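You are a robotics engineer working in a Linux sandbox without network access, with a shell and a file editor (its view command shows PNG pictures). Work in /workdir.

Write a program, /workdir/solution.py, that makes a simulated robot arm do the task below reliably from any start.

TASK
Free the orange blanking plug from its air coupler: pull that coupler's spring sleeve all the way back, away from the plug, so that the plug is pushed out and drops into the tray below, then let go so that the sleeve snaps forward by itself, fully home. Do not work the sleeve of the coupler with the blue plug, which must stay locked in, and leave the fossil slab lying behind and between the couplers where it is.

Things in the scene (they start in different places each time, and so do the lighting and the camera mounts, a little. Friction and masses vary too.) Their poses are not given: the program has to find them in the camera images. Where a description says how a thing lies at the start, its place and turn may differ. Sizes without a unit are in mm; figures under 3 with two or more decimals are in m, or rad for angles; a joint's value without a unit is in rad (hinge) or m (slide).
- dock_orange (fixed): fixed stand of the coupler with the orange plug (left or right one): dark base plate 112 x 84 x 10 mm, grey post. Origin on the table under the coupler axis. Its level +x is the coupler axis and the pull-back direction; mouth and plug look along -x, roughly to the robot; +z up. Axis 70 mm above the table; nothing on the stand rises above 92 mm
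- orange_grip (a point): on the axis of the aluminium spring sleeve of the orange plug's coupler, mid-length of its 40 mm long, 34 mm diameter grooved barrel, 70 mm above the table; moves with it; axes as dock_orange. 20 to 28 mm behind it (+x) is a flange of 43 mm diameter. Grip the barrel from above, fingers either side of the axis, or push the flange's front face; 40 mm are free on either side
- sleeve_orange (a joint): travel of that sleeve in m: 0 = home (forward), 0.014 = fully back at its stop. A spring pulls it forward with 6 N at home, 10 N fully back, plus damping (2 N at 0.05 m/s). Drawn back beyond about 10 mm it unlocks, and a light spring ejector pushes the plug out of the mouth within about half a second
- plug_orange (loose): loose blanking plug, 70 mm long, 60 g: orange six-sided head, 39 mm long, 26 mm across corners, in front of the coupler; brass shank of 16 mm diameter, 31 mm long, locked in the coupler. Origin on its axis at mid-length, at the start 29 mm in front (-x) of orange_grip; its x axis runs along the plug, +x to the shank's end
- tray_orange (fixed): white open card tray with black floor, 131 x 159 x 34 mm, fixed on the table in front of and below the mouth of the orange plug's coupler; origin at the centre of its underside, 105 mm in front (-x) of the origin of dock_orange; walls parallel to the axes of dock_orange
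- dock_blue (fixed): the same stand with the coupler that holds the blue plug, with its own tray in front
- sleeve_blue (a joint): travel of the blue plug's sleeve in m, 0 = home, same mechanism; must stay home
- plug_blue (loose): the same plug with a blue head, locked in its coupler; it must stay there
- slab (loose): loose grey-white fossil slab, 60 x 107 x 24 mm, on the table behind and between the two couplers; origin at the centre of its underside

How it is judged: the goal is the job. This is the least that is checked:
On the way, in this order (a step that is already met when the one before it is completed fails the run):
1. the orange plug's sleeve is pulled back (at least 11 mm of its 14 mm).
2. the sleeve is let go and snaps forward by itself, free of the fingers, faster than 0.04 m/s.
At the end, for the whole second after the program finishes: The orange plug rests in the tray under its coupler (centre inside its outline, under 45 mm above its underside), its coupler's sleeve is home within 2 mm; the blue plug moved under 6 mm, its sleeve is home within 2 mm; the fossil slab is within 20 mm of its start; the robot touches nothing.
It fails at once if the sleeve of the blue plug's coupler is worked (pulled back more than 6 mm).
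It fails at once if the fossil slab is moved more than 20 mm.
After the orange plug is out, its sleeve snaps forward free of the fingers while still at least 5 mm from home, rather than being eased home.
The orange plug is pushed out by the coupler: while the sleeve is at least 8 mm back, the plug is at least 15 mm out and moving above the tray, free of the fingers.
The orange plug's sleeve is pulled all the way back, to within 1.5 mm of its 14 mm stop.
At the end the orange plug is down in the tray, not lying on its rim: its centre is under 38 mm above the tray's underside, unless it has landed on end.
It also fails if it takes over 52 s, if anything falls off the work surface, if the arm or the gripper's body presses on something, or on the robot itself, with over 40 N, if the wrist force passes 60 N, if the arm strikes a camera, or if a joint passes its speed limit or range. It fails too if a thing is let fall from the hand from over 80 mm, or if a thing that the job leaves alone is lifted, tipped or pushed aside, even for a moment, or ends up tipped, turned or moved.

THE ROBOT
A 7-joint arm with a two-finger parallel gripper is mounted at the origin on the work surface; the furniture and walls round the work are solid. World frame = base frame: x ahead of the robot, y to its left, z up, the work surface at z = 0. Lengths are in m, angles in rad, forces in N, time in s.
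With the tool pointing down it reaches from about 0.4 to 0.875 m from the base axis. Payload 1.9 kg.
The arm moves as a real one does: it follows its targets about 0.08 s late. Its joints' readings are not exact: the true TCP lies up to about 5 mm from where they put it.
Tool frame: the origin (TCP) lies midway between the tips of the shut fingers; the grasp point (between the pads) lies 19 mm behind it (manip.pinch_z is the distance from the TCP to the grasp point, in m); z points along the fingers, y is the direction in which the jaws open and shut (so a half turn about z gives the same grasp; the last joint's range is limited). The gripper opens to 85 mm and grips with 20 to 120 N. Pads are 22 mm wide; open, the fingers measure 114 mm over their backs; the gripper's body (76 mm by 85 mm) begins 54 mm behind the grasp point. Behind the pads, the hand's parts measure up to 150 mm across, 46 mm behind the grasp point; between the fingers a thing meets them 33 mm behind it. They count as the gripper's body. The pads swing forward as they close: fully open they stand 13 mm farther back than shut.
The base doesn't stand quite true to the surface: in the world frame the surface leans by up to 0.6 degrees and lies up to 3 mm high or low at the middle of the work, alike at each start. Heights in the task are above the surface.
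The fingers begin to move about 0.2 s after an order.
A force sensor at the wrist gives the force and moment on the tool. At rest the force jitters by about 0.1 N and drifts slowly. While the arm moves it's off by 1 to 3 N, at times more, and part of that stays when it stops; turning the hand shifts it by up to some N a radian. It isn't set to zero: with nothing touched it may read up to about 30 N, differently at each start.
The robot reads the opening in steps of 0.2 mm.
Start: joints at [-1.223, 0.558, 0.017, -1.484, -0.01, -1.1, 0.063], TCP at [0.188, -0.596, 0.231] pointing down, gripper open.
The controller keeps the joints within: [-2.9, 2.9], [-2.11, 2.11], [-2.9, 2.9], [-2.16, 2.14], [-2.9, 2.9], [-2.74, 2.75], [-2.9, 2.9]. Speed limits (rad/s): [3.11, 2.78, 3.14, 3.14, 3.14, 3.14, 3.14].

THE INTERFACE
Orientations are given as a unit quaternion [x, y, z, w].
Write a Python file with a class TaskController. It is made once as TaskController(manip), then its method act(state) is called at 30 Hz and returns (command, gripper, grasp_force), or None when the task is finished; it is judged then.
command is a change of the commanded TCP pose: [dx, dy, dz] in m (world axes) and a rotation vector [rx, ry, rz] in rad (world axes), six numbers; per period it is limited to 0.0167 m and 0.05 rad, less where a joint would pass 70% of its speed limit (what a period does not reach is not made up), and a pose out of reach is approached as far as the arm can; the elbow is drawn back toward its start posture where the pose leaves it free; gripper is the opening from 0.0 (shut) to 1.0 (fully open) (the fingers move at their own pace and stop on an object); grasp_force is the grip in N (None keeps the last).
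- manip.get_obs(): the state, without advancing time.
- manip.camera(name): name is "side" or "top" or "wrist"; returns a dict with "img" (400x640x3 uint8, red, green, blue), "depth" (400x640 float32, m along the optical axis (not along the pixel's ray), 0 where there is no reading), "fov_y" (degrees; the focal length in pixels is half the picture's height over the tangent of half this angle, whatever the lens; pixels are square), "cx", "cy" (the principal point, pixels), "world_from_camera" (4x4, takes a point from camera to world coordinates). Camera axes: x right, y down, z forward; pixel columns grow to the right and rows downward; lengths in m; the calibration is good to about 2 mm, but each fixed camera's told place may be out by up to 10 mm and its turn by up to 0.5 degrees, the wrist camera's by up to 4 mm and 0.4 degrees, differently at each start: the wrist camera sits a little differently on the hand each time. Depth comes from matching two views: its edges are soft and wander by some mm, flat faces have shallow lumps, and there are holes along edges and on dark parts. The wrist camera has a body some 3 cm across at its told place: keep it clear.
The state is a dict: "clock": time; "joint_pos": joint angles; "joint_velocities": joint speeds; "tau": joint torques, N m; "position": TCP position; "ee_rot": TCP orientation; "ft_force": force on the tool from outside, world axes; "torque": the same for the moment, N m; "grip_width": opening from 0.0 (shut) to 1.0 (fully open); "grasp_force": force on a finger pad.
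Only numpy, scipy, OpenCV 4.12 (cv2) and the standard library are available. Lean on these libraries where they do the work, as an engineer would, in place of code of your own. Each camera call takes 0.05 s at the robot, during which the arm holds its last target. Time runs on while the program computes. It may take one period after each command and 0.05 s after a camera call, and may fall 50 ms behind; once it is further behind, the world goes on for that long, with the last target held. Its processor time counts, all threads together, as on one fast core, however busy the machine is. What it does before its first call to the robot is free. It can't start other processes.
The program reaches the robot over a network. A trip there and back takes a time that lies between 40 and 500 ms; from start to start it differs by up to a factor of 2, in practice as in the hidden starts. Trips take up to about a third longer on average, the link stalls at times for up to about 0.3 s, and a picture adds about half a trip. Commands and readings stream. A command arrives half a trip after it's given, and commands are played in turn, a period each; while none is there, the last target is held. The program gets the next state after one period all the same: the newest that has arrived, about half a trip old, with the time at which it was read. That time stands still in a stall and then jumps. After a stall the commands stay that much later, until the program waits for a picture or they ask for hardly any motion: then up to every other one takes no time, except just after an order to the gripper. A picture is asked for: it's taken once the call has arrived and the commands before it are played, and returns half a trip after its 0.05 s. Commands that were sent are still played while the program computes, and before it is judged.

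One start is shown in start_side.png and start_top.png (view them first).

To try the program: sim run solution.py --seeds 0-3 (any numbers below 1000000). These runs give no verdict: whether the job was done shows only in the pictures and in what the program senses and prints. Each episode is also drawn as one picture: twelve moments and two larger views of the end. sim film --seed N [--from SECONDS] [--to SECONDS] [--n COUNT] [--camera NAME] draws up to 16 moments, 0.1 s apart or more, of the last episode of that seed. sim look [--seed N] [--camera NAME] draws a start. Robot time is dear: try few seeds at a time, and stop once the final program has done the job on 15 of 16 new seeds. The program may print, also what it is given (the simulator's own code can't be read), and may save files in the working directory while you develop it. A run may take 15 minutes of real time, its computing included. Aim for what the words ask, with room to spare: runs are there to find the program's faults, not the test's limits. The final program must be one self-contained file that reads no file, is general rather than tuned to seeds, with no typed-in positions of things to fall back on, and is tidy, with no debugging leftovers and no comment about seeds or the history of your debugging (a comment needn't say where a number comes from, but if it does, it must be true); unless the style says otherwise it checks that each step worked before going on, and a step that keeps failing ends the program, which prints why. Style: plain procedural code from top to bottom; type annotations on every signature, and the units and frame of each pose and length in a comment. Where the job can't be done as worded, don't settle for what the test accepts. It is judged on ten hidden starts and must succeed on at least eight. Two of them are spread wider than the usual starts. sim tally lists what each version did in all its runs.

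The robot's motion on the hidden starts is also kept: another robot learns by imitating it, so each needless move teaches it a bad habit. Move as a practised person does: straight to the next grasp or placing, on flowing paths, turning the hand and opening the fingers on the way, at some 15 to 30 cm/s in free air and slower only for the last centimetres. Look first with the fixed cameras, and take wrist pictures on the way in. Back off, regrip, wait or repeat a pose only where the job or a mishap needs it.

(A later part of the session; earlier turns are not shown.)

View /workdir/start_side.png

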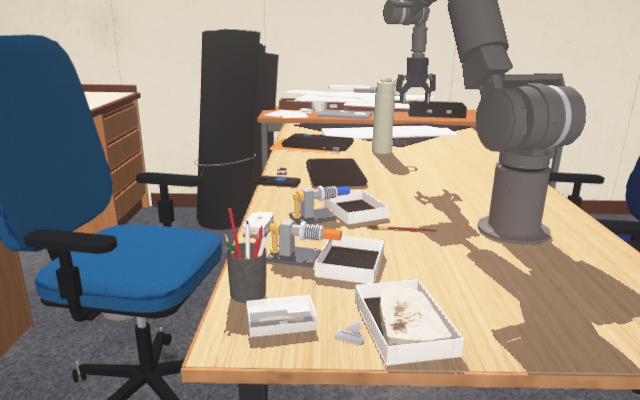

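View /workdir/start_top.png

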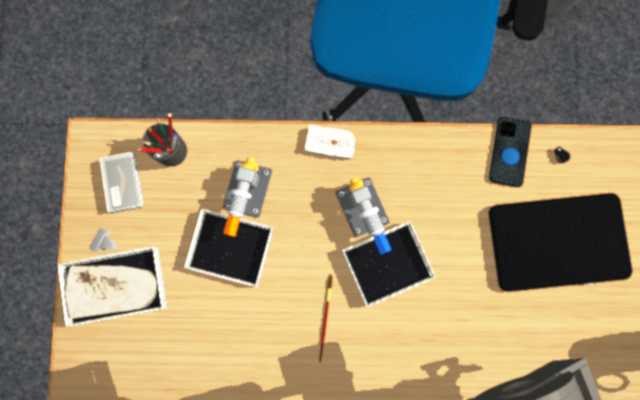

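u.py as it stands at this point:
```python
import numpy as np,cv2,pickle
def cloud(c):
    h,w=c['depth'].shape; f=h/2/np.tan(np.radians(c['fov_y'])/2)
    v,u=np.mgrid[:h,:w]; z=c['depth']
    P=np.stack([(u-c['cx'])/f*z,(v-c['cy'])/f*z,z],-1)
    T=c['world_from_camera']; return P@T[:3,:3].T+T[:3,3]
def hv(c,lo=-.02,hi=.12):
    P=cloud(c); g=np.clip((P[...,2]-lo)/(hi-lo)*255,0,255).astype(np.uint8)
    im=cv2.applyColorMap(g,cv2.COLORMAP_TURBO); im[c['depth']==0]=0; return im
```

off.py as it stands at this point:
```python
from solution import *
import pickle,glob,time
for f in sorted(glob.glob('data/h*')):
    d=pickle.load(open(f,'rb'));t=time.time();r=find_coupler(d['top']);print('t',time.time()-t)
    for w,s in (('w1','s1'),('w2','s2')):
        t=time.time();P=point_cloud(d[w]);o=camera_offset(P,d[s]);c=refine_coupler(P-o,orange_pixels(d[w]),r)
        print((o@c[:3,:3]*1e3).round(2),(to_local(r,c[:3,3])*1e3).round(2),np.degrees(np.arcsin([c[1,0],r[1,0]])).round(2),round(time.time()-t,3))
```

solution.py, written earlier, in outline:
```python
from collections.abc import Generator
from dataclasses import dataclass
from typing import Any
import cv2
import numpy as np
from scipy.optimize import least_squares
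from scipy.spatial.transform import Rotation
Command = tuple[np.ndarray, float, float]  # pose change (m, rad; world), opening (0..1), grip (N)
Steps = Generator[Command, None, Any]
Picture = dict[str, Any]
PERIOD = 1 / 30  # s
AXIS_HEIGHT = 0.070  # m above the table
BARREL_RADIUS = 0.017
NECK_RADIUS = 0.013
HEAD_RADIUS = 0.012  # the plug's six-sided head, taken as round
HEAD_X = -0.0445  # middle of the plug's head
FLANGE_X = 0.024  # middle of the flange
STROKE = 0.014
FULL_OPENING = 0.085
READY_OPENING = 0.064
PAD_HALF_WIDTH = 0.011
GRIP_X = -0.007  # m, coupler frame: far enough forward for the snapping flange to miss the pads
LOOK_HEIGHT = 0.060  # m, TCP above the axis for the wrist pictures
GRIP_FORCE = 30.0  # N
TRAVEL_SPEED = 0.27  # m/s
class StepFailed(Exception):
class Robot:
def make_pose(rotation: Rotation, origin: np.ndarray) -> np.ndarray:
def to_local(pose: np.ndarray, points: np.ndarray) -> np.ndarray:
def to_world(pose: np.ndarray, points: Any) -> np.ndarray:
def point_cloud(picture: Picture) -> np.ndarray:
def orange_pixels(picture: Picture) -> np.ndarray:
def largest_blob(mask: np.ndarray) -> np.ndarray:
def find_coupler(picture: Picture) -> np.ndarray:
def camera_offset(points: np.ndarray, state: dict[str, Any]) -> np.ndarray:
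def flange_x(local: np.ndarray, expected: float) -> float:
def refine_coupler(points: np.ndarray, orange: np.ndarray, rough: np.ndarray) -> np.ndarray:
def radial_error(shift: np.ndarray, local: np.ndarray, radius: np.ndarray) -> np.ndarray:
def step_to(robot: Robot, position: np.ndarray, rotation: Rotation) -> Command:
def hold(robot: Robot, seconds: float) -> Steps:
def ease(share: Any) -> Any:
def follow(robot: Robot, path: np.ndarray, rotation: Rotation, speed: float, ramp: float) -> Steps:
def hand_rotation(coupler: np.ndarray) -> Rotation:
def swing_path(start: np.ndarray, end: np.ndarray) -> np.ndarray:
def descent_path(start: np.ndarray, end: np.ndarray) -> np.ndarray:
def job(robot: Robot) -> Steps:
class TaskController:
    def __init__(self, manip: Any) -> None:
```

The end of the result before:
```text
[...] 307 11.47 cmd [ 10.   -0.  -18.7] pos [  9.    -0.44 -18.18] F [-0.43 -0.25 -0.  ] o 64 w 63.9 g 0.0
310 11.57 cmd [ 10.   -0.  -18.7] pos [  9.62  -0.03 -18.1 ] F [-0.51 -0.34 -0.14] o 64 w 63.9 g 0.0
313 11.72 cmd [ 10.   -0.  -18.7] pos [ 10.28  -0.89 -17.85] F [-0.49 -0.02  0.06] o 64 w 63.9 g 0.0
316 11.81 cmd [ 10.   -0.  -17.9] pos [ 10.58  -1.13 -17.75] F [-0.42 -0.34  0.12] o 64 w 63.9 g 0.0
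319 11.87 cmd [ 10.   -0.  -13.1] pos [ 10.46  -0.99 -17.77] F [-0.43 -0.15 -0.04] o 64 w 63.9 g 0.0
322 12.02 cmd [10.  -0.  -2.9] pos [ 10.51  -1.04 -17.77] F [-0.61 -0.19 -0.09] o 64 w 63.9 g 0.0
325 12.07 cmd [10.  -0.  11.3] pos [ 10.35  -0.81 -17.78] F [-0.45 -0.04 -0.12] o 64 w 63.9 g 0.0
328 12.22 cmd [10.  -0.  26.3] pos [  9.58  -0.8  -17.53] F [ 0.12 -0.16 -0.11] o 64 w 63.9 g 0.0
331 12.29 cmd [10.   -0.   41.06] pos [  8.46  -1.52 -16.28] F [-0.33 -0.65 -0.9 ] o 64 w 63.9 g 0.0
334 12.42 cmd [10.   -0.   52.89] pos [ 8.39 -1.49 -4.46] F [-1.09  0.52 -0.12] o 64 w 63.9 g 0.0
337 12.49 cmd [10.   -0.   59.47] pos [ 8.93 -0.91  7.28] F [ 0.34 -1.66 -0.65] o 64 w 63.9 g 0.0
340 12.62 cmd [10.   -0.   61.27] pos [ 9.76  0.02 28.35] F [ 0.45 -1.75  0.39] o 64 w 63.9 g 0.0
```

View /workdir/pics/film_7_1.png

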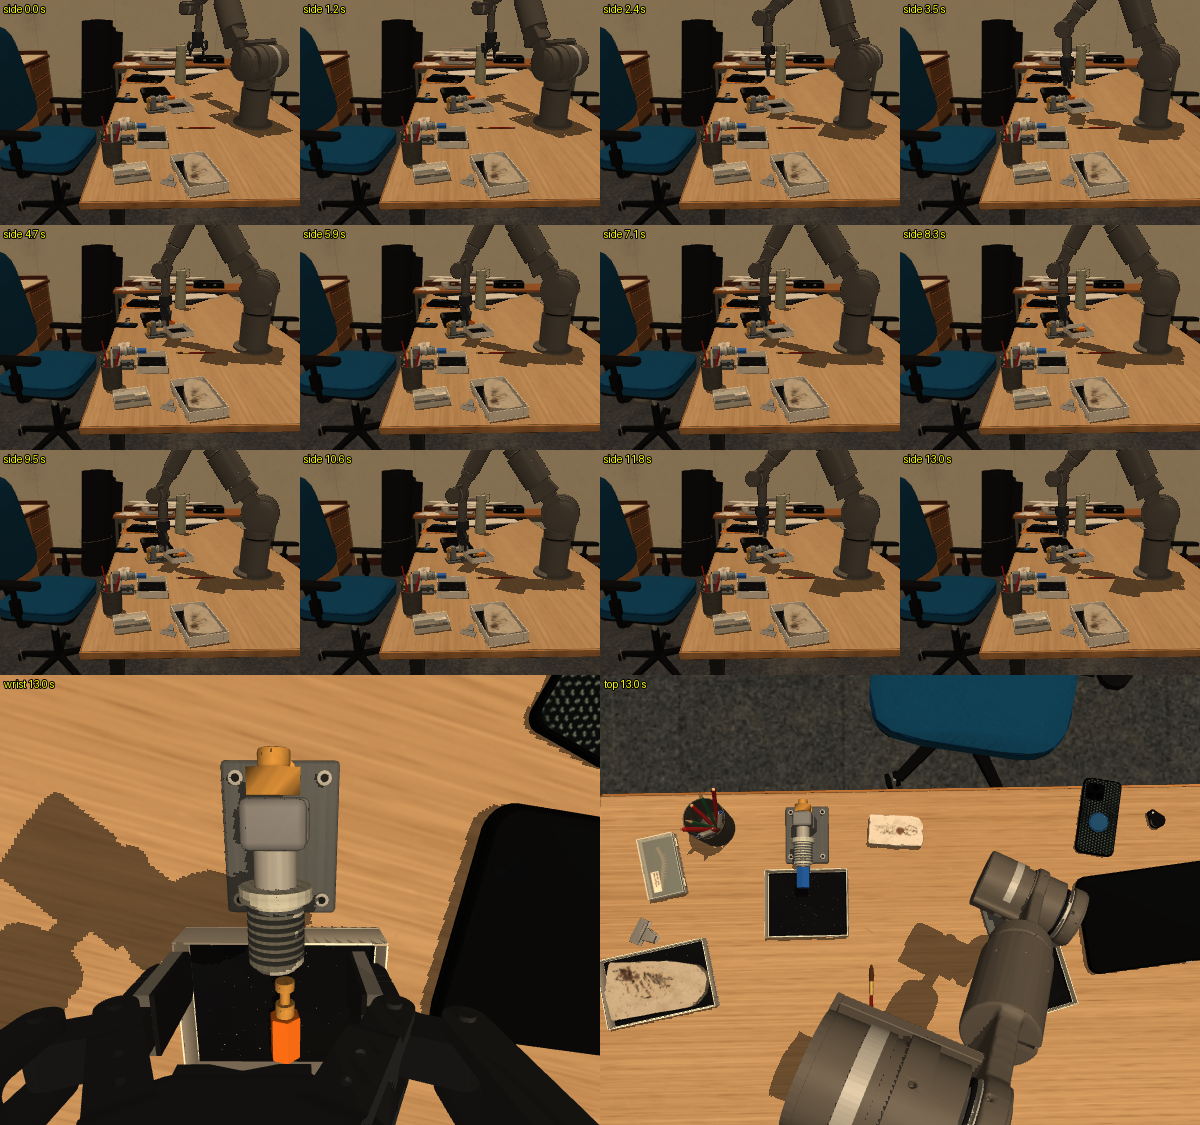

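```bash
cd /workdir; python3 -c "
from u import *
from solution import *
np.set_printoptions(precision=5,suppress=True)
D=[pickle.load(open(f,'rb')) for f in ('data/r373990.pkl','data/r363498.pkl')]
cv2.imwrite('m.png',np.vstack([np.hstack([d['pics'][2][1]['img'][...,::-1],hv(d['pics'][2][1],0,.1),d['pics'][3][1]['img'][...,::-1]]) for d in D]))
for f in ('p0','p1'):
  d=pickle.load(open(f'data/{f}.pkl','rb'));st=d['st'];M=np.linalg.inv(make_pose(Rotation.from_quat(st['ee_rot']),st['position']))@d['wrist']['world_from_camera'];print(M)
for d in D:
  for n,c,st,i in d['pics'][1:]:
    M=np.linalg.inv(make_pose(Rotation.from_quat(st['ee_rot']),st['position']))@c['world_from_camera'];print(st['clock'],M[:3,3],Rotation.from_matrix(M[:3,:3]).as_euler('ZXY',degrees=True))
"; sim film --seed 2 --from 8.7 --to 10.2 --n 16 --camera side
```

View /workdir/m.png

```text
[[ 0.00033 -0.96465 -0.26353  0.06664]
 [ 1.       0.00062 -0.00101  0.01004]
 [ 0.00113 -0.26353  0.96465 -0.14279]
 [ 0.       0.       0.       1.     ]]
[[ 0.00037 -0.96466 -0.26348  0.06665]
 [ 1.       0.00066 -0.00098  0.01002]
 [ 0.00112 -0.26348  0.96466 -0.1428 ]
 [ 0.       0.       0.       1.     ]]
3.1083 [ 0.06919  0.0087  -0.14423] [ 89.97679 -15.03844  -0.13084]
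9.1 [ 0.06676  0.01002 -0.14183] [ 89.95934 -15.35379  -0.06418]
11.475 [ 0.06699  0.00997 -0.14173] [ 90.01486 -15.24918  -0.06863]
4.775 [ 0.06609  0.00768 -0.1436 ] [ 89.76667 -15.33383  -0.36557]
10.75 [ 0.06675  0.01001 -0.1418 ] [ 89.96159 -15.36178  -0.06407]
13.1583 [ 0.06659  0.00973 -0.1416 ] [ 90.002   -15.35925  -0.20315]
picture: /workdir/pics/part_0_2.png
```

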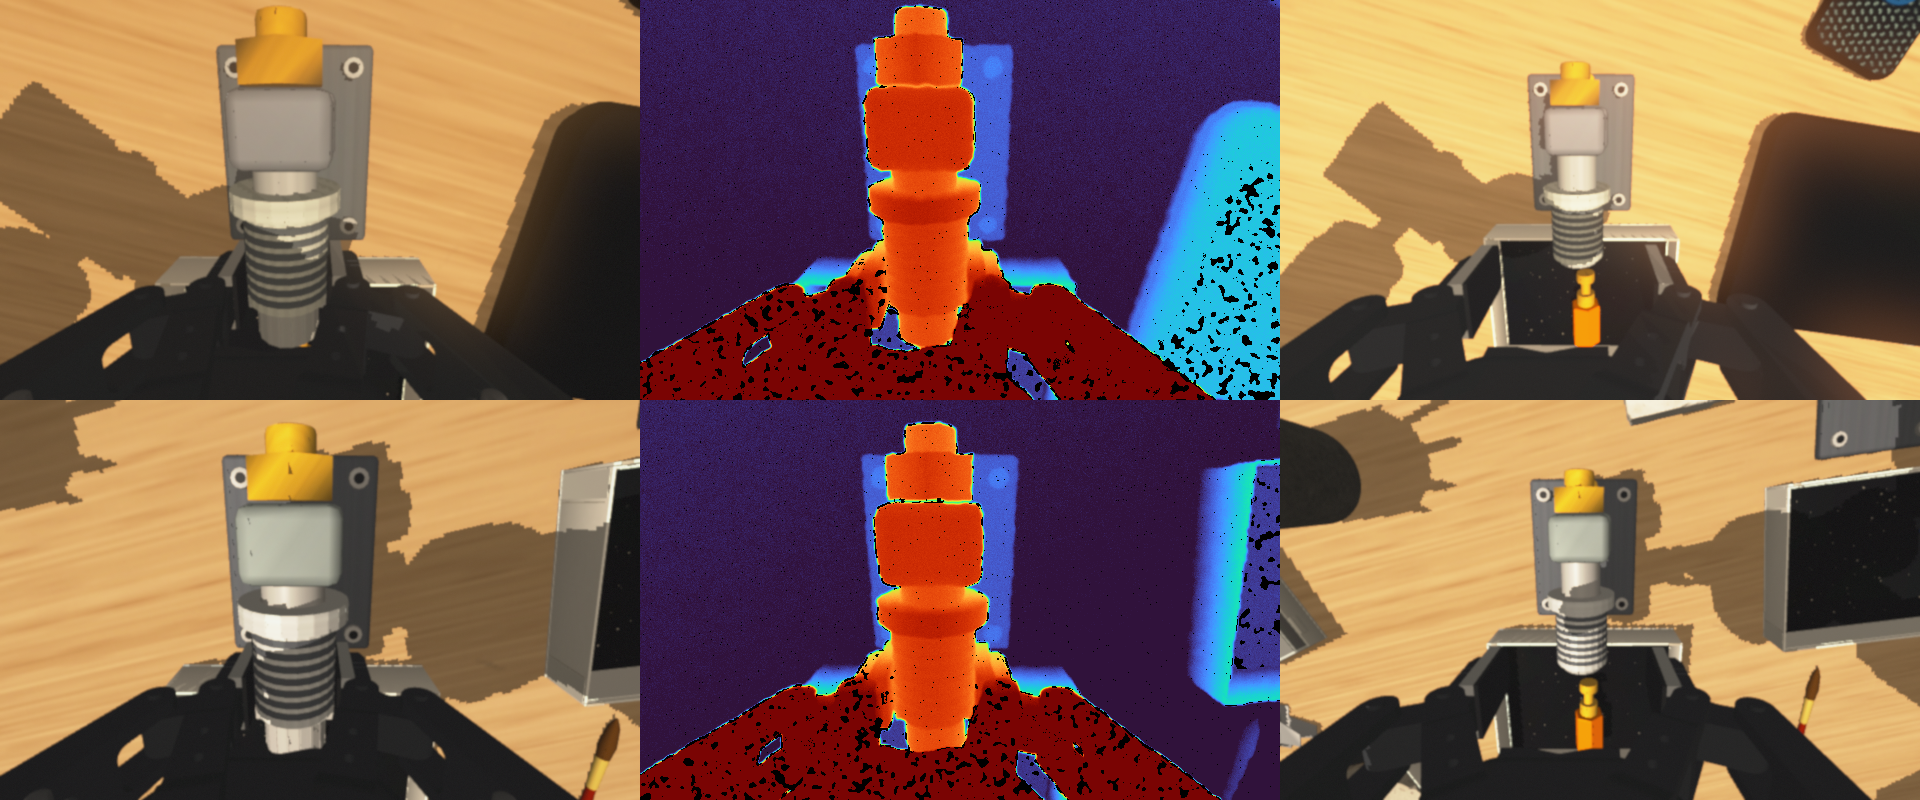

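```bash
cd /workdir; python3 -c "
from u import *
from solution import *
np.set_printoptions(precision=1,suppress=True)
out=[]
for f,p in (('data/r373990.pkl','p1'),('data/r363498.pkl','p0')):
  d=pickle.load(open(f,'rb'));C=d['coupler']
  c=d['pics'][1][1];L=to_local(C,point_cloud(c))*1e3
  m=(L[...,2]>-48)&(L[...,2]<-33)&(abs(L[...,1])>25)&(abs(L[...,1])<60)&(L[...,0]<0)&(L[...,0]>-200)
  print(np.histogram(L[m][:,0],bins=np.arange(-200,1,5))[0], np.median(L[m&(L[...,0]>-60)],0))
  hs=cv2.cvtColor(c['img'],cv2.COLOR_RGB2HSV);m=(abs(L[...,0]+44)<14)&(abs(L[...,1])<8)&(abs(L[...,2]-10)<5);print(np.percentile(hs[m],[2,50,98],axis=0))
  c=d['pics'][3][1];L=to_local(C,point_cloud(c))*1e3;m=orange_pixels(c)&(L[...,2]<-20);print(m.sum(),np.percentile(L[m],[2,50,98],axis=0))
  print('flange',flange_x(to_local(C,point_cloud(d['pics'][2][1]).reshape(-1,3)),.038),flange_x(L.reshape(-1,3)/1e3,.024))
  for p in ('p0','p1'):
    s=pickle.load(open(f'data/{p}.pkl','rb'))
    if abs(s['top']['world_from_camera'][0,3]-d['pics'][0][1]['world_from_camera'][0,3])<1e-6:
      s=s['side'];q=to_local(s['world_from_camera'],to_world(C,[HEAD_X,0,0]));fo=200/np.tan(np.radians(s['fov_y']/2));u,v=q[:2]/q[2]*fo+[s['cx'],s['cy']]
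      u,v=int(u),int(v);im=s['img'][...,::-1].copy();mk=im.copy();mk[orange_pixels(s)]=(255,0,255);cv2.circle(mk,(u,v),int(.02*fo/q[2]),(0,255,0))
      out.append(cv2.resize(np.hstack([im[v-40:v+40,u-60:u+60],mk[v-40:v+40,u-60:u+60]]),None,fx=5,fy=5,interpolation=0))
      print(np.percentile(cv2.cvtColor(s['img'],cv2.COLOR_RGB2HSV)[orange_pixels(s)],[2,50,98],axis=0))
cv2.imwrite('m.png',np.vstack(out))
"
```

View /workdir/m.png

```text
[  0   0   0   0   0   0   0   0   0   0 128  13   2   0   0   0   0   1
   1   1   3   1   1   0   0   0   2   5   6   5   0   0   0   0  49 576
   0   0   0   0] [-21.7 -25.5 -40.6]
[[ 13. 242. 198.]
 [ 19. 245. 247.]
 [ 19. 245. 247.]]
1096 [[-130.5  -10.4  -60.2]
 [-105.8    1.   -42.2]
 [ -89.4   13.7  -37.8]]
flange 0.03941998070052191 0.025938566190311776
Traceback (most recent call last):
  File "<string>", line 20, in <module>
    print(np.percentile(cv2.cvtColor(s['img'],cv2.COLOR_RGB2HSV)[orange_pixels(s)],[2,50,98],axis=0))
          ~~~~~~~~~~~~~^^^^^^^^^^^^^^^^^^^^^^^^^^^^^^^^^^^^^^^^^^^^^^^^^^^^^^^^^^^^^^^^^^^^^^^^^^^^^
IndexError: index 0 is out of bounds for axis 0 with size 0
```

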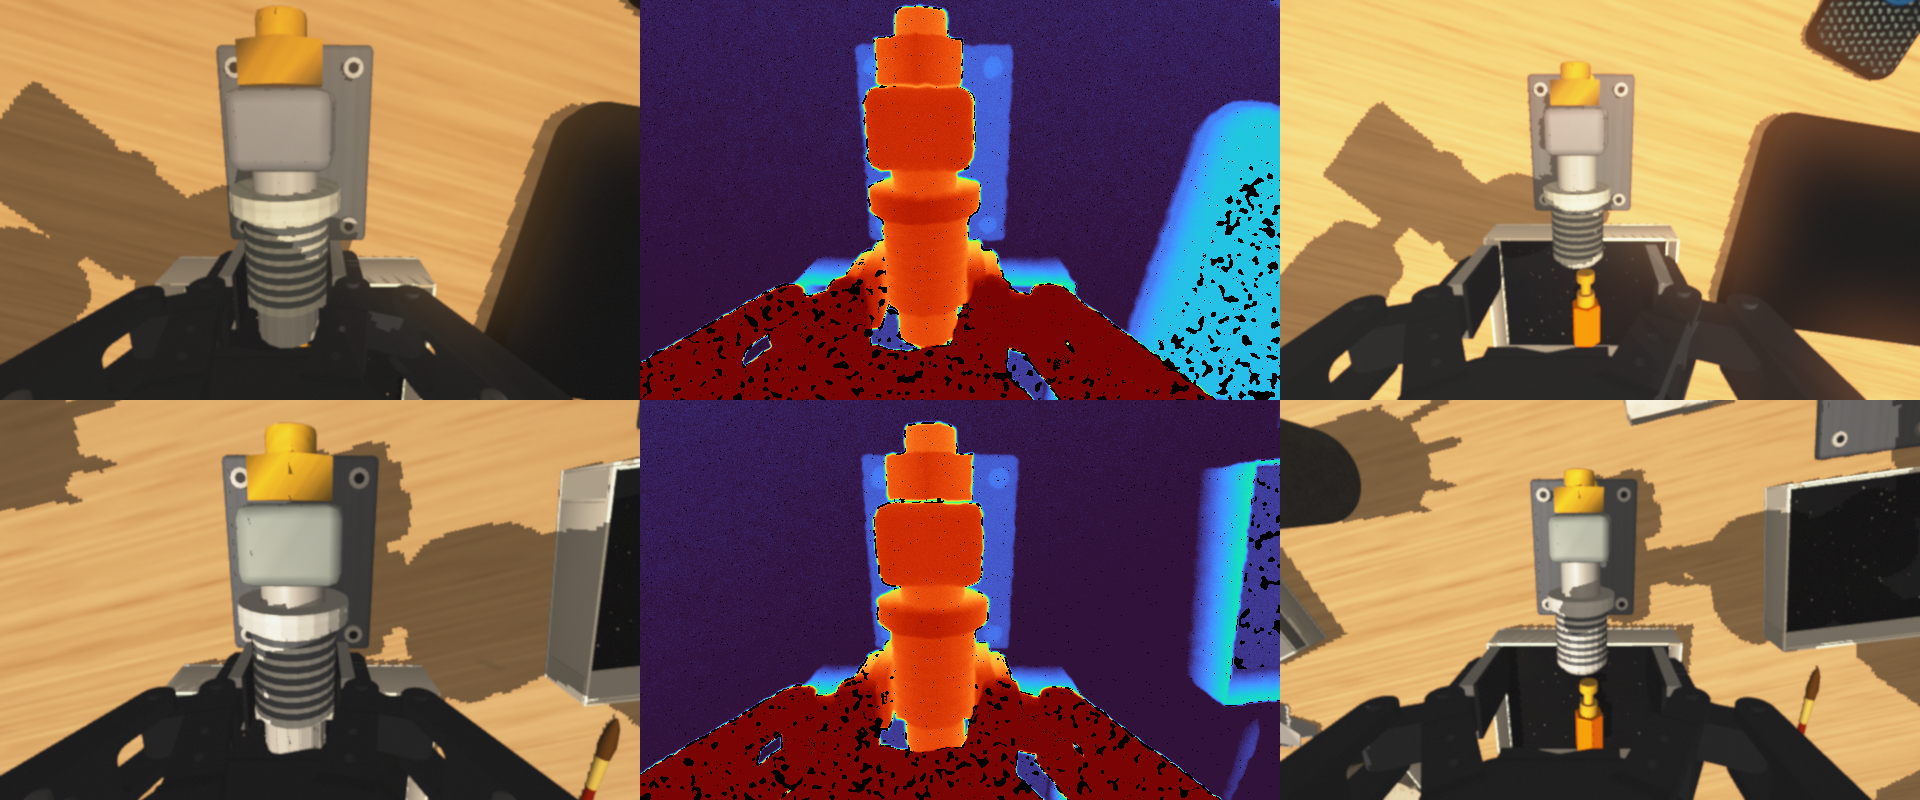

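```bash
cd /workdir; python3 -c "
from u import *
from solution import *
np.set_printoptions(precision=1,suppress=True,linewidth=200)
out=[]
for f in ('data/r373990.pkl','data/r363498.pkl'):
  d=pickle.load(open(f,'rb'));C=d['coupler']
  for p in ('p0','p1'):
    s=pickle.load(open(f'data/{p}.pkl','rb'))
    if abs(s['top']['world_from_camera'][0,3]-d['pics'][0][1]['world_from_camera'][0,3])<1e-6:
      s=s['side'];q=to_local(s['world_from_camera'],to_world(C,[HEAD_X,0,0]));fo=200/np.tan(np.radians(s['fov_y']/2));u,v=q[:2]/q[2]*fo+[s['cx'],s['cy']]
      u,v=int(u),int(v);im=s['img'][...,::-1].copy();mk=im.copy();h=cv2.cvtColor(s['img'],cv2.COLOR_RGB2HSV);mk[cv2.inRange(h,(5,160,70),(23,255,255))>0]=(255,0,255);cv2.circle(mk,(u,v),int(.02*fo/q[2]),(0,255,0))
      out.append(cv2.resize(np.hstack([im[v-40:v+40,u-60:u+60],mk[v-40:v+40,u-60:u+60]]),None,fx=5,fy=5,interpolation=0))
      print(h[v-10:v+11,u].T, np.percentile(h[v:v+100,u+60:u+120].reshape(-1,3),[2,50,98],axis=0))
cv2.imwrite('m.png',np.vstack(out))
"
```

View /workdir/m.png

```text
[[ 21  21  21  16  15  14   8  11  16  18  15  12  11  11  11  12  18  19  18  19  20]
 [ 88  88  88 105 104  87  25 193 181 177 185 195 196 195 195  94  44  33  35  34  34]
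 [244 244 244 224 149  82  41 225 247 247 247 233 219 218 205 212 224 227 227 226 224]] [[ 14.  75. 142.]
 [ 21.  84. 245.]
 [ 22. 106. 246.]]
[[110 120 113  15  17  21  20  20  20  20  22  22  22  22  22  18  15  15  15  15  12]
 [ 20  14  27  12  18   7   6   6   6   6  20  99 171 171 170 178 185 187 187 187 193]
 [ 38  37  38  86 227 245 246 246 246 246 246 247 247 247 247 247 246 246 246 246 236]] [[ 13.  15. 157.]
 [ 19.  84. 236.]
 [ 20.  98. 244.]]
```

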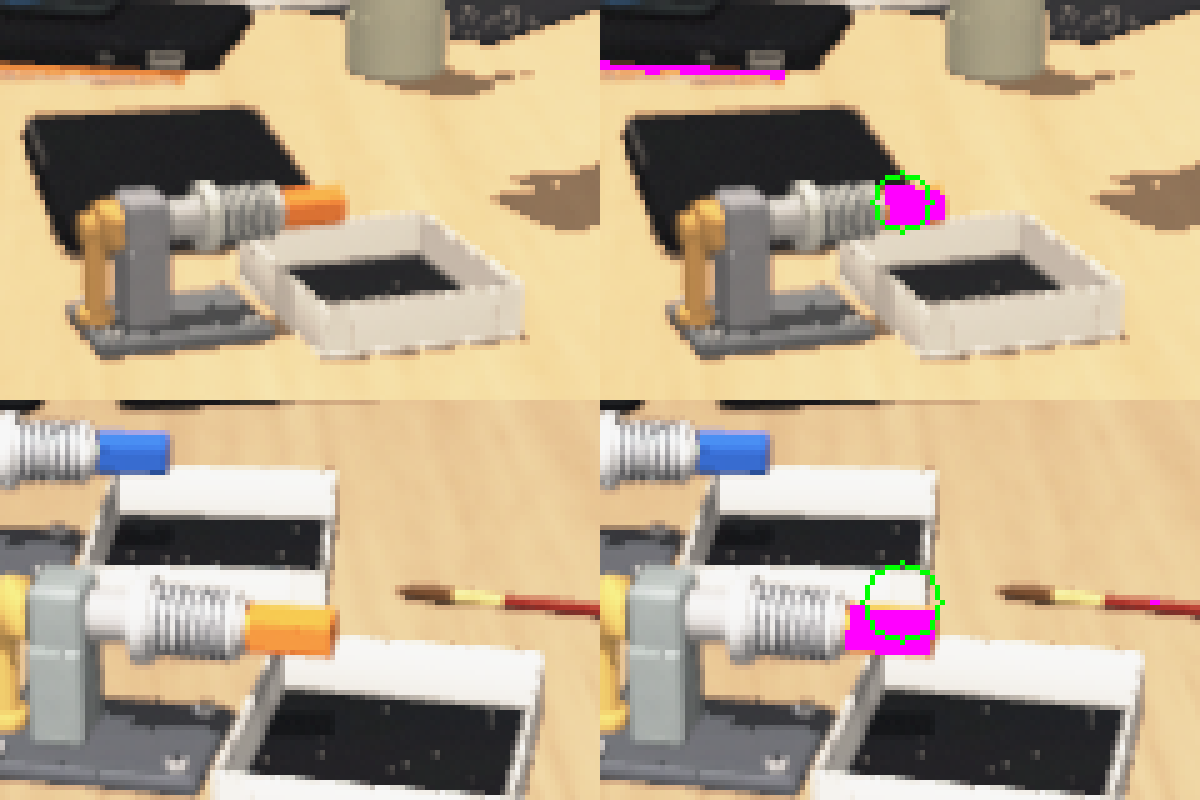

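```bash
cd /workdir; cat > solution.py <<'E'
"""Free the orange plug: grip its coupler's sleeve, pull it to its stop, let it snap home.

Lengths are in m, angles in rad, forces in N, times in s.  Frames:
  world    the robot's base frame, z up
  tool     origin at the TCP, z along the fingers, y along the jaws' travel
  coupler  origin on the axis at mid-length of the barrel (sleeve home), x the pull-back
           direction, z up
A pose is a 4x4 matrix that takes points (m) from the frame it is named after to the world frame.
"""
from collections.abc import Callable, Generator
from dataclasses import dataclass
from typing import Any

import cv2
import numpy as np
from scipy.optimize import least_squares
from scipy.spatial.transform import Rotation

Command = tuple[np.ndarray, float, float]  # pose change (m, rad; world), opening (0..1), grip (N)
Steps = Generator[Command, None, Any]
State = dict[str, Any]
Picture = dict[str, Any]

PERIOD = 1 / 30  # s

# The coupler and its tray: m, coupler frame.
AXIS_HEIGHT = 0.070  # m above the table
BARREL_RADIUS = 0.017
NECK_X, NECK_RADIUS = 0.040, 0.013  # the tube between flange and post
FLANGE_X, FLANGE_RADIUS = 0.024, 0.0215
HEAD_X, HEAD_RADIUS = -0.0445, 0.012  # the locked plug's six-sided head, taken as round
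HEAD_REAR_X = -0.025
STROKE = 0.014
TRAY_CENTRE = np.array([-0.087, 0.0])  # x, y
TRAY_HALF_SIZE = np.array([0.0655, 0.0795])  # x, y
TRAY_RIM_Z = -0.036

# The hand: m and rad, tool frame.
FULL_OPENING = 0.085
READY_OPENING = 0.064
PAD_HALF_WIDTH = 0.011
CAMERA_PLACE = np.array([0.0667, 0.0100, -0.1420])  # the wrist camera's nominal mount
CAMERA_TURN = Rotation.from_euler("ZXY", [1.5701, -0.2675, -0.0011])

# The plan.
LOOK_POINT = np.array([-0.012, 0.0, 0.065])  # m, coupler frame: TCP for the wrist pictures
GRIP_X = -0.007  # m, coupler frame: far enough forward for the snapping flange to miss the pads
ARM_GIVE = 0.007  # m along the axis, added to the stroke because the arm yields under load
STOP_FORCE = 12.5  # N: more than the spring alone can pull
GRIP_FORCE = 30.0  # N
TRAVEL_SPEED, NEAR_SPEED, PULL_SPEED = 0.27, 0.16, 0.03  # m/s
ATTEMPTS = 3


class StepFailed(Exception):
    """A step of the job did not work; the message says why."""


@dataclass
class Robot:
    """The robot's interface, its newest state and what it was last told."""
    manip: Any
    state: State
    position: np.ndarray  # commanded TCP, m, world
    rotation: Rotation  # commanded tool orientation, world
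    opening: float = FULL_OPENING  # commanded gap between the pads, m


# ---------------------------------------------------------------- geometry

def make_pose(rotation: Rotation, origin: Any) -> np.ndarray:
    """Pose with the given orientation and origin (m, in the parent frame)."""
    pose = np.eye(4)
    pose[:3, :3], pose[:3, 3] = rotation.as_matrix(), origin
    return pose


def to_local(pose: np.ndarray, points: np.ndarray) -> np.ndarray:
    """Points (m, world) in the frame of the pose."""
    return (points - pose[:3, 3]) @ pose[:3, :3]


def to_world(pose: np.ndarray, points: Any) -> np.ndarray:
    """Points (m, frame of the pose) in the world frame."""
    return np.asarray(points) @ pose[:3, :3].T + pose[:3, 3]


# ---------------------------------------------------------------- seeing

def camera_matrix(picture: Picture) -> np.ndarray:
    """The camera's 3x3 pinhole matrix (pixels)."""
    focal = picture["depth"].shape[0] / 2 / np.tan(np.radians(picture["fov_y"]) / 2)
    return np.array([[focal, 0, picture["cx"]], [0, focal, picture["cy"]], [0, 0, 1]])


def point_cloud(picture: Picture) -> np.ndarray:
    """One point per pixel (m, world); NaN where there is no depth."""
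    depth = np.where(picture["depth"] > 0, picture["depth"], np.nan).astype(np.float32)
    rows, columns = np.indices(depth.shape, dtype=np.float32)
    unproject = np.array(picture["world_from_camera"][:3])
    unproject[:, :3] = unproject[:, :3] @ np.linalg.inv(camera_matrix(picture))
    return cv2.transform(cv2.merge([columns * depth, rows * depth, depth]), unproject)


def orange_pixels(picture: Picture) -> np.ndarray:
    """Mask of the orange that is clearly more saturated than the wooden table."""
    hue, saturation, value = cv2.split(cv2.cvtColor(picture["img"], cv2.COLOR_RGB2HSV))
    warm = (hue >= 6) & (hue <= 26) & (value > 60)
    wood = np.percentile(saturation[warm][::7], 70) if warm.any() else 0
    return warm & (saturation > wood + 0.4 * (255 - wood))


def blobs(mask: np.ndarray, least: int) -> list[np.ndarray]:
    """Masks of the connected parts of a mask that have at least so many pixels, largest first."""
    _, labels, stats, _ = cv2.connectedComponentsWithStats(mask.astype(np.uint8))
    areas = stats[1:, cv2.CC_STAT_AREA]
    return [labels == index + 1 for index in np.argsort(-areas) if areas[index] >= least]


def find_coupler(picture: Picture) -> np.ndarray:
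    """Rough pose of the coupler that holds the orange plug, from the top camera.

    The coupler is a long narrow ridge that leads from the plug away from the robot; from the
    brass fitting at its other end, which has nearly the same colour, it leads toward the robot.
    """
    points = point_cloud(picture)
    raised = (points[..., 2] > AXIS_HEIGHT - 0.023) & (points[..., 2] < AXIS_HEIGHT + 0.047)
    joined = cv2.morphologyEx(raised.astype(np.uint8), cv2.MORPH_CLOSE, np.ones((3, 3), np.uint8))
    _, ridges = cv2.connectedComponents(joined)
    for head in blobs(raised & orange_pixels(picture), 60):
        centre = points[head][:, :2].mean(axis=0)  # m, world
        ridge = points[raised & (ridges == np.bincount(ridges[head]).argmax())][:, :2] - centre
        ridge = ridge[np.linalg.norm(ridge, axis=1) < 0.115]  # m from the head: as far as the post
        variances, directions = np.linalg.eigh(np.cov(ridge.T))
        axis = directions[:, 1] * np.sign(directions[:, 1] @ centre)
        if axis @ ridge.mean(axis=0) > 0.025 and variances[1] > 4 * variances[0]:
            turn = Rotation.from_euler("z", np.arctan2(axis[1], axis[0]))
            return make_pose(turn, np.append(centre - HEAD_X * axis, AXIS_HEIGHT))
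    raise StepFailed("no coupler with an orange plug in the top picture")


def wrist_cloud(picture: Picture) -> np.ndarray:
    """The wrist camera's points (m, world), shifted so that the pads in view sit where they are.

    This takes out the camera's mounting error across the fingers, which must be at READY_OPENING.
    """
    points = point_cloud(picture)
    tool = picture["world_from_camera"] @ np.linalg.inv(make_pose(CAMERA_TURN, CAMERA_PLACE))
    above_tcp = points[..., 2] - tool[2, 3]  # m
    x, y, _ = to_local(tool, points[(above_tcp > 0.014) & (above_tcp < 0.036)]).T
    edges, faces = [], []  # m, tool frame: x of each pad's near edge, y of its inner face
    for side in (-1, 1):
        pad = (np.abs(side * y - READY_OPENING / 2) < 0.011) & (np.abs(x) < 0.018)
        if pad.sum() < 60:
            raise StepFailed("the finger pads are not visible in the wrist picture")
        edges.append(np.percentile(x[pad], 90))
        faces.append(side * np.percentile(side * y[pad], 15))
    return points - tool[:3, :3] @ [np.mean(edges) - PAD_HALF_WIDTH, np.mean(faces), 0.0]


def locked_head(points: np.ndarray, orange: np.ndarray, coupler: np.ndarray) -> np.ndarray:
    """Those orange points (m, world) that lie about the plug's seat, as m in the coupler frame."""
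    local = to_local(coupler, points[orange])
    return local[np.all(np.abs(local - [HEAD_X, 0, 0.010]) < [0.050, 0.045, 0.020], axis=1)]


def flange_shift(local: np.ndarray) -> float:
    """How far behind its home place the flange lies (m), from points (m, coupler frame)."""
    x, y, z = local.T
    rim = ((np.abs(x - FLANGE_X) < 0.013) & (np.abs(y) < 0.010) & (z > 0)
           & (np.abs(np.hypot(y, z) - FLANGE_RADIUS) < 0.002))
    if rim.sum() < 40:
        raise StepFailed("the sleeve's flange is not at its home place in the wrist picture")
    return float(np.median(x[rim])) - FLANGE_X


def radial_error(shift: np.ndarray, local: np.ndarray, radius: np.ndarray) -> np.ndarray:
    """Distance (m) of points (m, coupler frame) from their radii about an axis moved by y, z, yaw."""
    return np.hypot(local[:, 1] - shift[0] - shift[2] * local[:, 0], local[:, 2] - shift[1]) - radius


def refine_coupler(picture: Picture, rough: np.ndarray) -> np.ndarray:
    """Pose of the coupler from a wrist picture: head, barrel and neck give the axis, the flange x."""
    points = wrist_cloud(picture)
    head = locked_head(points, orange_pixels(picture), rough)
    if len(head) < 200:
        raise StepFailed("no orange plug in the coupler in the wrist picture")
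    seed = [np.percentile(head[:, 0], 95) - HEAD_REAR_X + 0.003, np.median(head[:, 1]),
            np.median(head[:, 2]) - 0.010]  # m, rough coupler frame
    coupler = rough @ make_pose(Rotation.identity(), seed)
    cloud = points[np.abs(points[..., 2] - coupler[2, 3] - 0.012) < 0.020]
    for _ in range(3):
        local = to_local(coupler, cloud[::3])
        x, y, z = local.T
        radius = np.select([np.abs(x - HEAD_X) < 0.014, np.abs(x) < 0.014, np.abs(x - NECK_X) < 0.006],
                           [HEAD_RADIUS, BARREL_RADIUS, NECK_RADIUS])
        upper = (np.abs(y) < radius) & (z > 0.3 * radius)
        if upper.sum() < 200:
            raise StepFailed("too little of the coupler in the wrist picture")
        fit = least_squares(radial_error, np.zeros(3), args=(local[upper], radius[upper]),
                            loss="soft_l1", f_scale=0.0005, x_scale=[1, 1, 30], max_nfev=15)
        coupler = coupler @ make_pose(Rotation.from_euler("z", fit.x[2]), [0, fit.x[0], fit.x[1]])
    if np.median(np.abs(fit.fun)) > 0.0015:
        raise StepFailed("the wrist picture does not match the coupler's shape")
    return coupler @ make_pose(Rotation.identity(), [flange_shift(to_local(coupler, cloud)), 0, 0])


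def plug_in_side_view(picture: Picture, coupler: np.ndarray) -> bool:
    """Whether the side camera still sees orange where the locked plug's head would be."""
    head = to_local(picture["world_from_camera"], to_world(coupler, [HEAD_X, 0, 0]))  # m, camera
    matrix = camera_matrix(picture)
    column, row, _ = matrix @ head / head[2]
    rows, columns = np.nonzero(orange_pixels(picture))
    pixel_size = head[2] / matrix[0, 0]  # m at the head
    near = np.hypot(columns - column, rows - row) * pixel_size < 0.022
    return bool(near.sum() * pixel_size ** 2 > 0.012 ** 2)


def plug_in_wrist_view(picture: Picture, coupler: np.ndarray) -> bool:
    """Whether the wrist camera still sees the plug's head in front of the coupler's mouth."""
    return len(locked_head(point_cloud(picture), orange_pixels(picture), coupler)) >= 200


def check_result(picture: Picture, coupler: np.ndarray) -> None:
    """Check in a wrist picture that the sleeve is home and the plug down in its tray."""
    points = wrist_cloud(picture)
    shift = flange_shift(to_local(coupler, points[points[..., 2] > coupler[2, 3]]))
    if abs(shift) > 0.002:
        raise StepFailed(f"the sleeve stands {shift * 1000:.1f} mm from home")
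    orange = to_local(coupler, points[orange_pixels(picture)])
    inside = np.all(np.abs(orange[:, :2] - TRAY_CENTRE) < TRAY_HALF_SIZE - 0.003, axis=1)
    if np.sum(inside & (orange[:, 2] < TRAY_RIM_Z + 0.008)) < 100:
        raise StepFailed("the plug is out of the coupler but is not seen down in its tray")


# ---------------------------------------------------------------- moving

def step_to(robot: Robot, position: np.ndarray, rotation: Rotation) -> Command:
    """The command that takes the TCP target to a position (m, world) and orientation (world)."""
    change = np.concatenate([position - robot.position, (rotation * robot.rotation.inv()).as_rotvec()])
    robot.position, robot.rotation = position, rotation
    return change, robot.opening / FULL_OPENING, GRIP_FORCE


def wait_until(robot: Robot, done: Callable[[State], bool], timeout: float) -> Steps:
    """Hold the target until the state passes a test; returns whether it did within the timeout (s)."""
    for _ in range(round(timeout / PERIOD)):
        if done(robot.state):
            return True
        yield step_to(robot, robot.position, robot.rotation)
    return done(robot.state)


def ease(share: np.ndarray) -> np.ndarray:
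    """Smooth rise from 0 to 1 as the share goes from 0 to 1."""
    share = np.clip(share, 0, 1)
    return share * share * (3 - 2 * share)


def follow(robot: Robot, path: np.ndarray, rotation: Rotation, speed: float, ramp: float) -> Steps:
    """Run along a path (m, world) at a speed (m/s) with smooth ramps (s), turning on the way."""
    along = np.append(0, np.cumsum(np.linalg.norm(np.diff(path, axis=0), axis=1)))  # m
    duration = max(along[-1] / speed, ramp) + ramp
    times = np.arange(PERIOD / 2, duration, PERIOD)
    progress = np.cumsum(ease(times / ramp) * ease((duration - times) / ramp))
    first = robot.rotation
    turn = (rotation * first.inv()).as_rotvec()
    for share in progress / progress[-1]:
        position = np.array([np.interp(share * along[-1], along, column) for column in path.T])
        yield step_to(robot, position, Rotation.from_rotvec(turn * share) * first)


def swing_path(start: np.ndarray, end: np.ndarray) -> np.ndarray:
    """Arc round the robot's base between two points (m, world), coming down late."""
    share = np.linspace(0, 1, 100)
    radius = np.interp(share, [0, 1], [np.hypot(*start[:2]), np.hypot(*end[:2])])
    bearing = np.interp(share, [0, 1], [np.arctan2(start[1], start[0]), np.arctan2(end[1], end[0])])
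    height = start[2] + (end[2] - start[2]) * share ** 3
    return np.column_stack([radius * np.cos(bearing), radius * np.sin(bearing), height])


def descent_path(start: np.ndarray, end: np.ndarray) -> np.ndarray:
    """Path between two points (m, world) that is lined up above the end by half way down."""
    share = np.linspace(0, 1, 50)
    level = 1 - (1 - np.minimum(2 * share, 1)) ** 2
    return start + (end - start) * np.column_stack([level, level, share])


def hand_rotation(coupler: np.ndarray) -> Rotation:
    """Tool orientation (world): pointing down, jaws across the coupler's axis."""
    return Rotation.from_matrix(coupler[:3, :3] @ np.diag([1.0, -1.0, -1.0]))


def gap(state: State) -> float:
    """Measured gap between the pads (m)."""
    return state["grip_width"] * FULL_OPENING


# ---------------------------------------------------------------- the job

def locate(robot: Robot) -> np.ndarray:
    """Rough pose of the orange plug's coupler, with a new top picture if one does not show it."""
    for _ in range(ATTEMPTS):
        try:
            return find_coupler(robot.manip.camera("top"))
        except StepFailed as failure:
            print(f"Looking failed: {failure}")
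    raise StepFailed("the orange plug's coupler was not found")


def grip_sleeve(robot: Robot, coupler: np.ndarray) -> Steps:
    """Come down and close on the barrel; returns the last force reading before contact (N, world)."""
    target = to_world(coupler, [GRIP_X, 0, -robot.manip.pinch_z])  # TCP, m, world
    for command in follow(robot, descent_path(robot.position, target), hand_rotation(coupler),
                          NEAR_SPEED, 0.4):
        yield command
        if robot.position[2] < target[2] + 0.004:  # the fingers start late, so order them early
            robot.opening = 0.0
    yield from wait_until(robot, lambda state: gap(state) < READY_OPENING - 0.004, 2.0)
    free_force = np.array(robot.state["ft_force"])
    closed = yield from wait_until(robot, lambda state: state["grasp_force"] > 0.7 * GRIP_FORCE
                                   and gap(state) < 2 * BARREL_RADIUS + 0.002, 1.5)
    if not closed or gap(robot.state) < 2 * BARREL_RADIUS - 0.004:
        raise StepFailed(f"the fingers stopped at {gap(robot.state) * 1000:.1f} mm, not on the barrel")
    if np.linalg.norm(robot.state["position"] - target) > 0.008:
        raise StepFailed("the hand did not reach its place on the barrel")
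    return free_force


def pull_sleeve(robot: Robot, coupler: np.ndarray, free_force: np.ndarray) -> Steps:
    """Draw the gripped sleeve back until both travel and force (N, world) show it is at its stop."""
    axis = coupler[:3, 0]
    start = np.array(robot.state["position"])  # m, world: pulling from here sheds the side load

    def at_stop(state: State) -> bool:
        travel = (state["position"] - start) @ axis  # m
        return travel > STROKE - 0.001 and (free_force - state["ft_force"]) @ axis > STOP_FORCE

    for extra in (0.0, 0.0025, 0.005):  # m
        end = start + axis * (STROKE + ARM_GIVE + extra)
        yield from follow(robot, np.array([robot.position, end]), robot.rotation, PULL_SPEED, 0.2)
        if (yield from wait_until(robot, at_stop, 1.0)):
            return
        if (free_force - robot.state["ft_force"]) @ axis > 2 * STOP_FORCE:
            break
    raise StepFailed("the sleeve did not come back to its stop")


def watch_plug_drop(robot: Robot, coupler: np.ndarray) -> None:
    """Keep the sleeve back until the side camera shows that the plug has left the coupler."""
    for _ in range(4):
        if not plug_in_side_view(robot.manip.camera("side"), coupler):
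            return
    raise StepFailed("the plug stayed in the coupler with the sleeve back")


def let_go(robot: Robot, coupler: np.ndarray) -> Steps:
    """Open the fingers with the arm still, so that the sleeve snaps home freely, then rise clear."""
    robot.opening = READY_OPENING
    yield step_to(robot, robot.position, robot.rotation)
    if not (yield from wait_until(robot, lambda state: gap(state) > 2 * BARREL_RADIUS + 0.003, 3.0)):
        raise StepFailed("the fingers did not open")
    path = np.array([robot.position, to_world(coupler, LOOK_POINT)])
    yield from follow(robot, path, robot.rotation, NEAR_SPEED, 0.4)


def job(robot: Robot) -> Steps:
    """The whole job, as a stream of commands."""
    coupler = locate(robot)
    robot.opening = READY_OPENING
    yield from follow(robot, swing_path(robot.position, to_world(coupler, LOOK_POINT)),
                      hand_rotation(coupler), TRAVEL_SPEED, 0.5)
    picture = robot.manip.camera("wrist")
    for attempt in range(1, ATTEMPTS + 1):
        try:
            coupler = refine_coupler(picture, coupler)
            free_force = yield from grip_sleeve(robot, coupler)
            yield from pull_sleeve(robot, coupler, free_force)
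            watch_plug_drop(robot, coupler)
        except StepFailed as failure:
            print(f"Attempt {attempt} failed: {failure}")
        yield from let_go(robot, coupler)
        picture = robot.manip.camera("wrist")
        if not plug_in_wrist_view(picture, coupler):
            check_result(picture, coupler)
            print("Done: the orange plug is in its tray and the sleeve is home")
            return
    raise StepFailed(f"the plug is still in its coupler after {ATTEMPTS} attempts")


class TaskController:
    """Plays the job, one command per period."""

    def __init__(self, manip: Any) -> None:
        state = manip.get_obs()
        self.robot = Robot(manip, state, np.array(state["position"]), Rotation.from_quat(state["ee_rot"]))
        self.steps = job(self.robot)

    def act(self, state: State) -> Command | None:
        """The next command, or None when the job is done or has failed."""
        self.robot.state = state
        try:
            return next(self.steps, None)
        except StepFailed as failure:
            print(f"Stopped: {failure}")
            return None
E
cat > off.py <<'E'
from solution import *
import pickle,glob,time
np.set_printoptions(precision=2,suppress=True)
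rng=np.random.default_rng(0)
def T(top,ws):
    t=time.time();r=find_coupler(top);t=time.time()-t
    for w in ws:
        t2=time.time();c=refine_coupler(w,r);t2=time.time()-t2
        e=[]
        for k in range(12):
            r2=c@make_pose(Rotation.from_euler('z',rng.uniform(-.1,.1)),rng.uniform(-1,1,3)*[.025,.025,.008])
            try: c2=refine_coupler(w,r2);e.append(np.r_[to_local(c,c2[:3,3])*1e3,np.degrees(c2[:3,0]@c[:3,1])])
            except StepFailed as x: print(x)
        print(to_local(r,c[:3,3])*1e3,np.degrees(np.arcsin([c[1,0],r[1,0]])),'t %.3f %.3f'%(t,t2),'spread',np.abs(e).max(0))
for f in sorted(glob.glob('data/h*')):
    d=pickle.load(open(f,'rb'));T(d['top'],[d['w1'],d['w2']])
for f in sorted(glob.glob('data/r*')):
    d=pickle.load(open(f,'rb'));T(d['pics'][0][1],[d['pics'][1][1]])
    c=refine_coupler(d['pics'][1][1],d['coupler']);print('  vs run',to_local(d['coupler'],c[:3,3])*1e3, plug_in_wrist_view(d['pics'][1][1],c),plug_in_wrist_view(d['pics'][-1][1],c),check_result(d['pics'][-1][1],c))
    for p in ('p0','p1'):
      s=pickle.load(open(f'data/{p}.pkl','rb'))
      if abs(s['top']['world_from_camera'][0,3]-d['pics'][0][1]['world_from_camera'][0,3])<1e-6: print('  side',plug_in_side_view(s['side'],c))
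E
python3 off.py
```

```text
[  4.88 -16.75   0.56] [15.95 15.81] t 0.017 0.020 spread [0.02 0.07 0.04 0.07]
[  5.3  -17.04   0.33] [16.04 15.81] t 0.017 0.018 spread [0.01 0.06 0.03 0.09]
[-6.71 -0.49 -0.36] [-13.91 -15.23] t 0.008 0.018 spread [0.01 0.03 0.01 0.09]
[-6.77 -0.5  -0.34] [-13.82 -15.23] t 0.008 0.020 spread [0.05 0.03 0.04 0.05]
[4.81 6.77 2.92] [3.18 5.21] t 0.010 0.026 spread [0.   0.   0.01 0.02]
[4.94 6.54 2.84] [3.25 5.21] t 0.010 0.016 spread [0.   0.03 0.03 0.03]
[-6.43 -0.62 -0.41] [-13.71 -15.23] t 0.007 0.017 spread [0.01 0.03 0.02 0.1 ]
  vs run [-0.54  2.81 -0.01] True False None
  side True
[  5.15 -16.86   0.41] [16.19 15.81] t 0.006 0.013 spread [0.1  0.08 0.01 0.05]
  vs run [3.15 1.57 0.02] True False None
  side True
```

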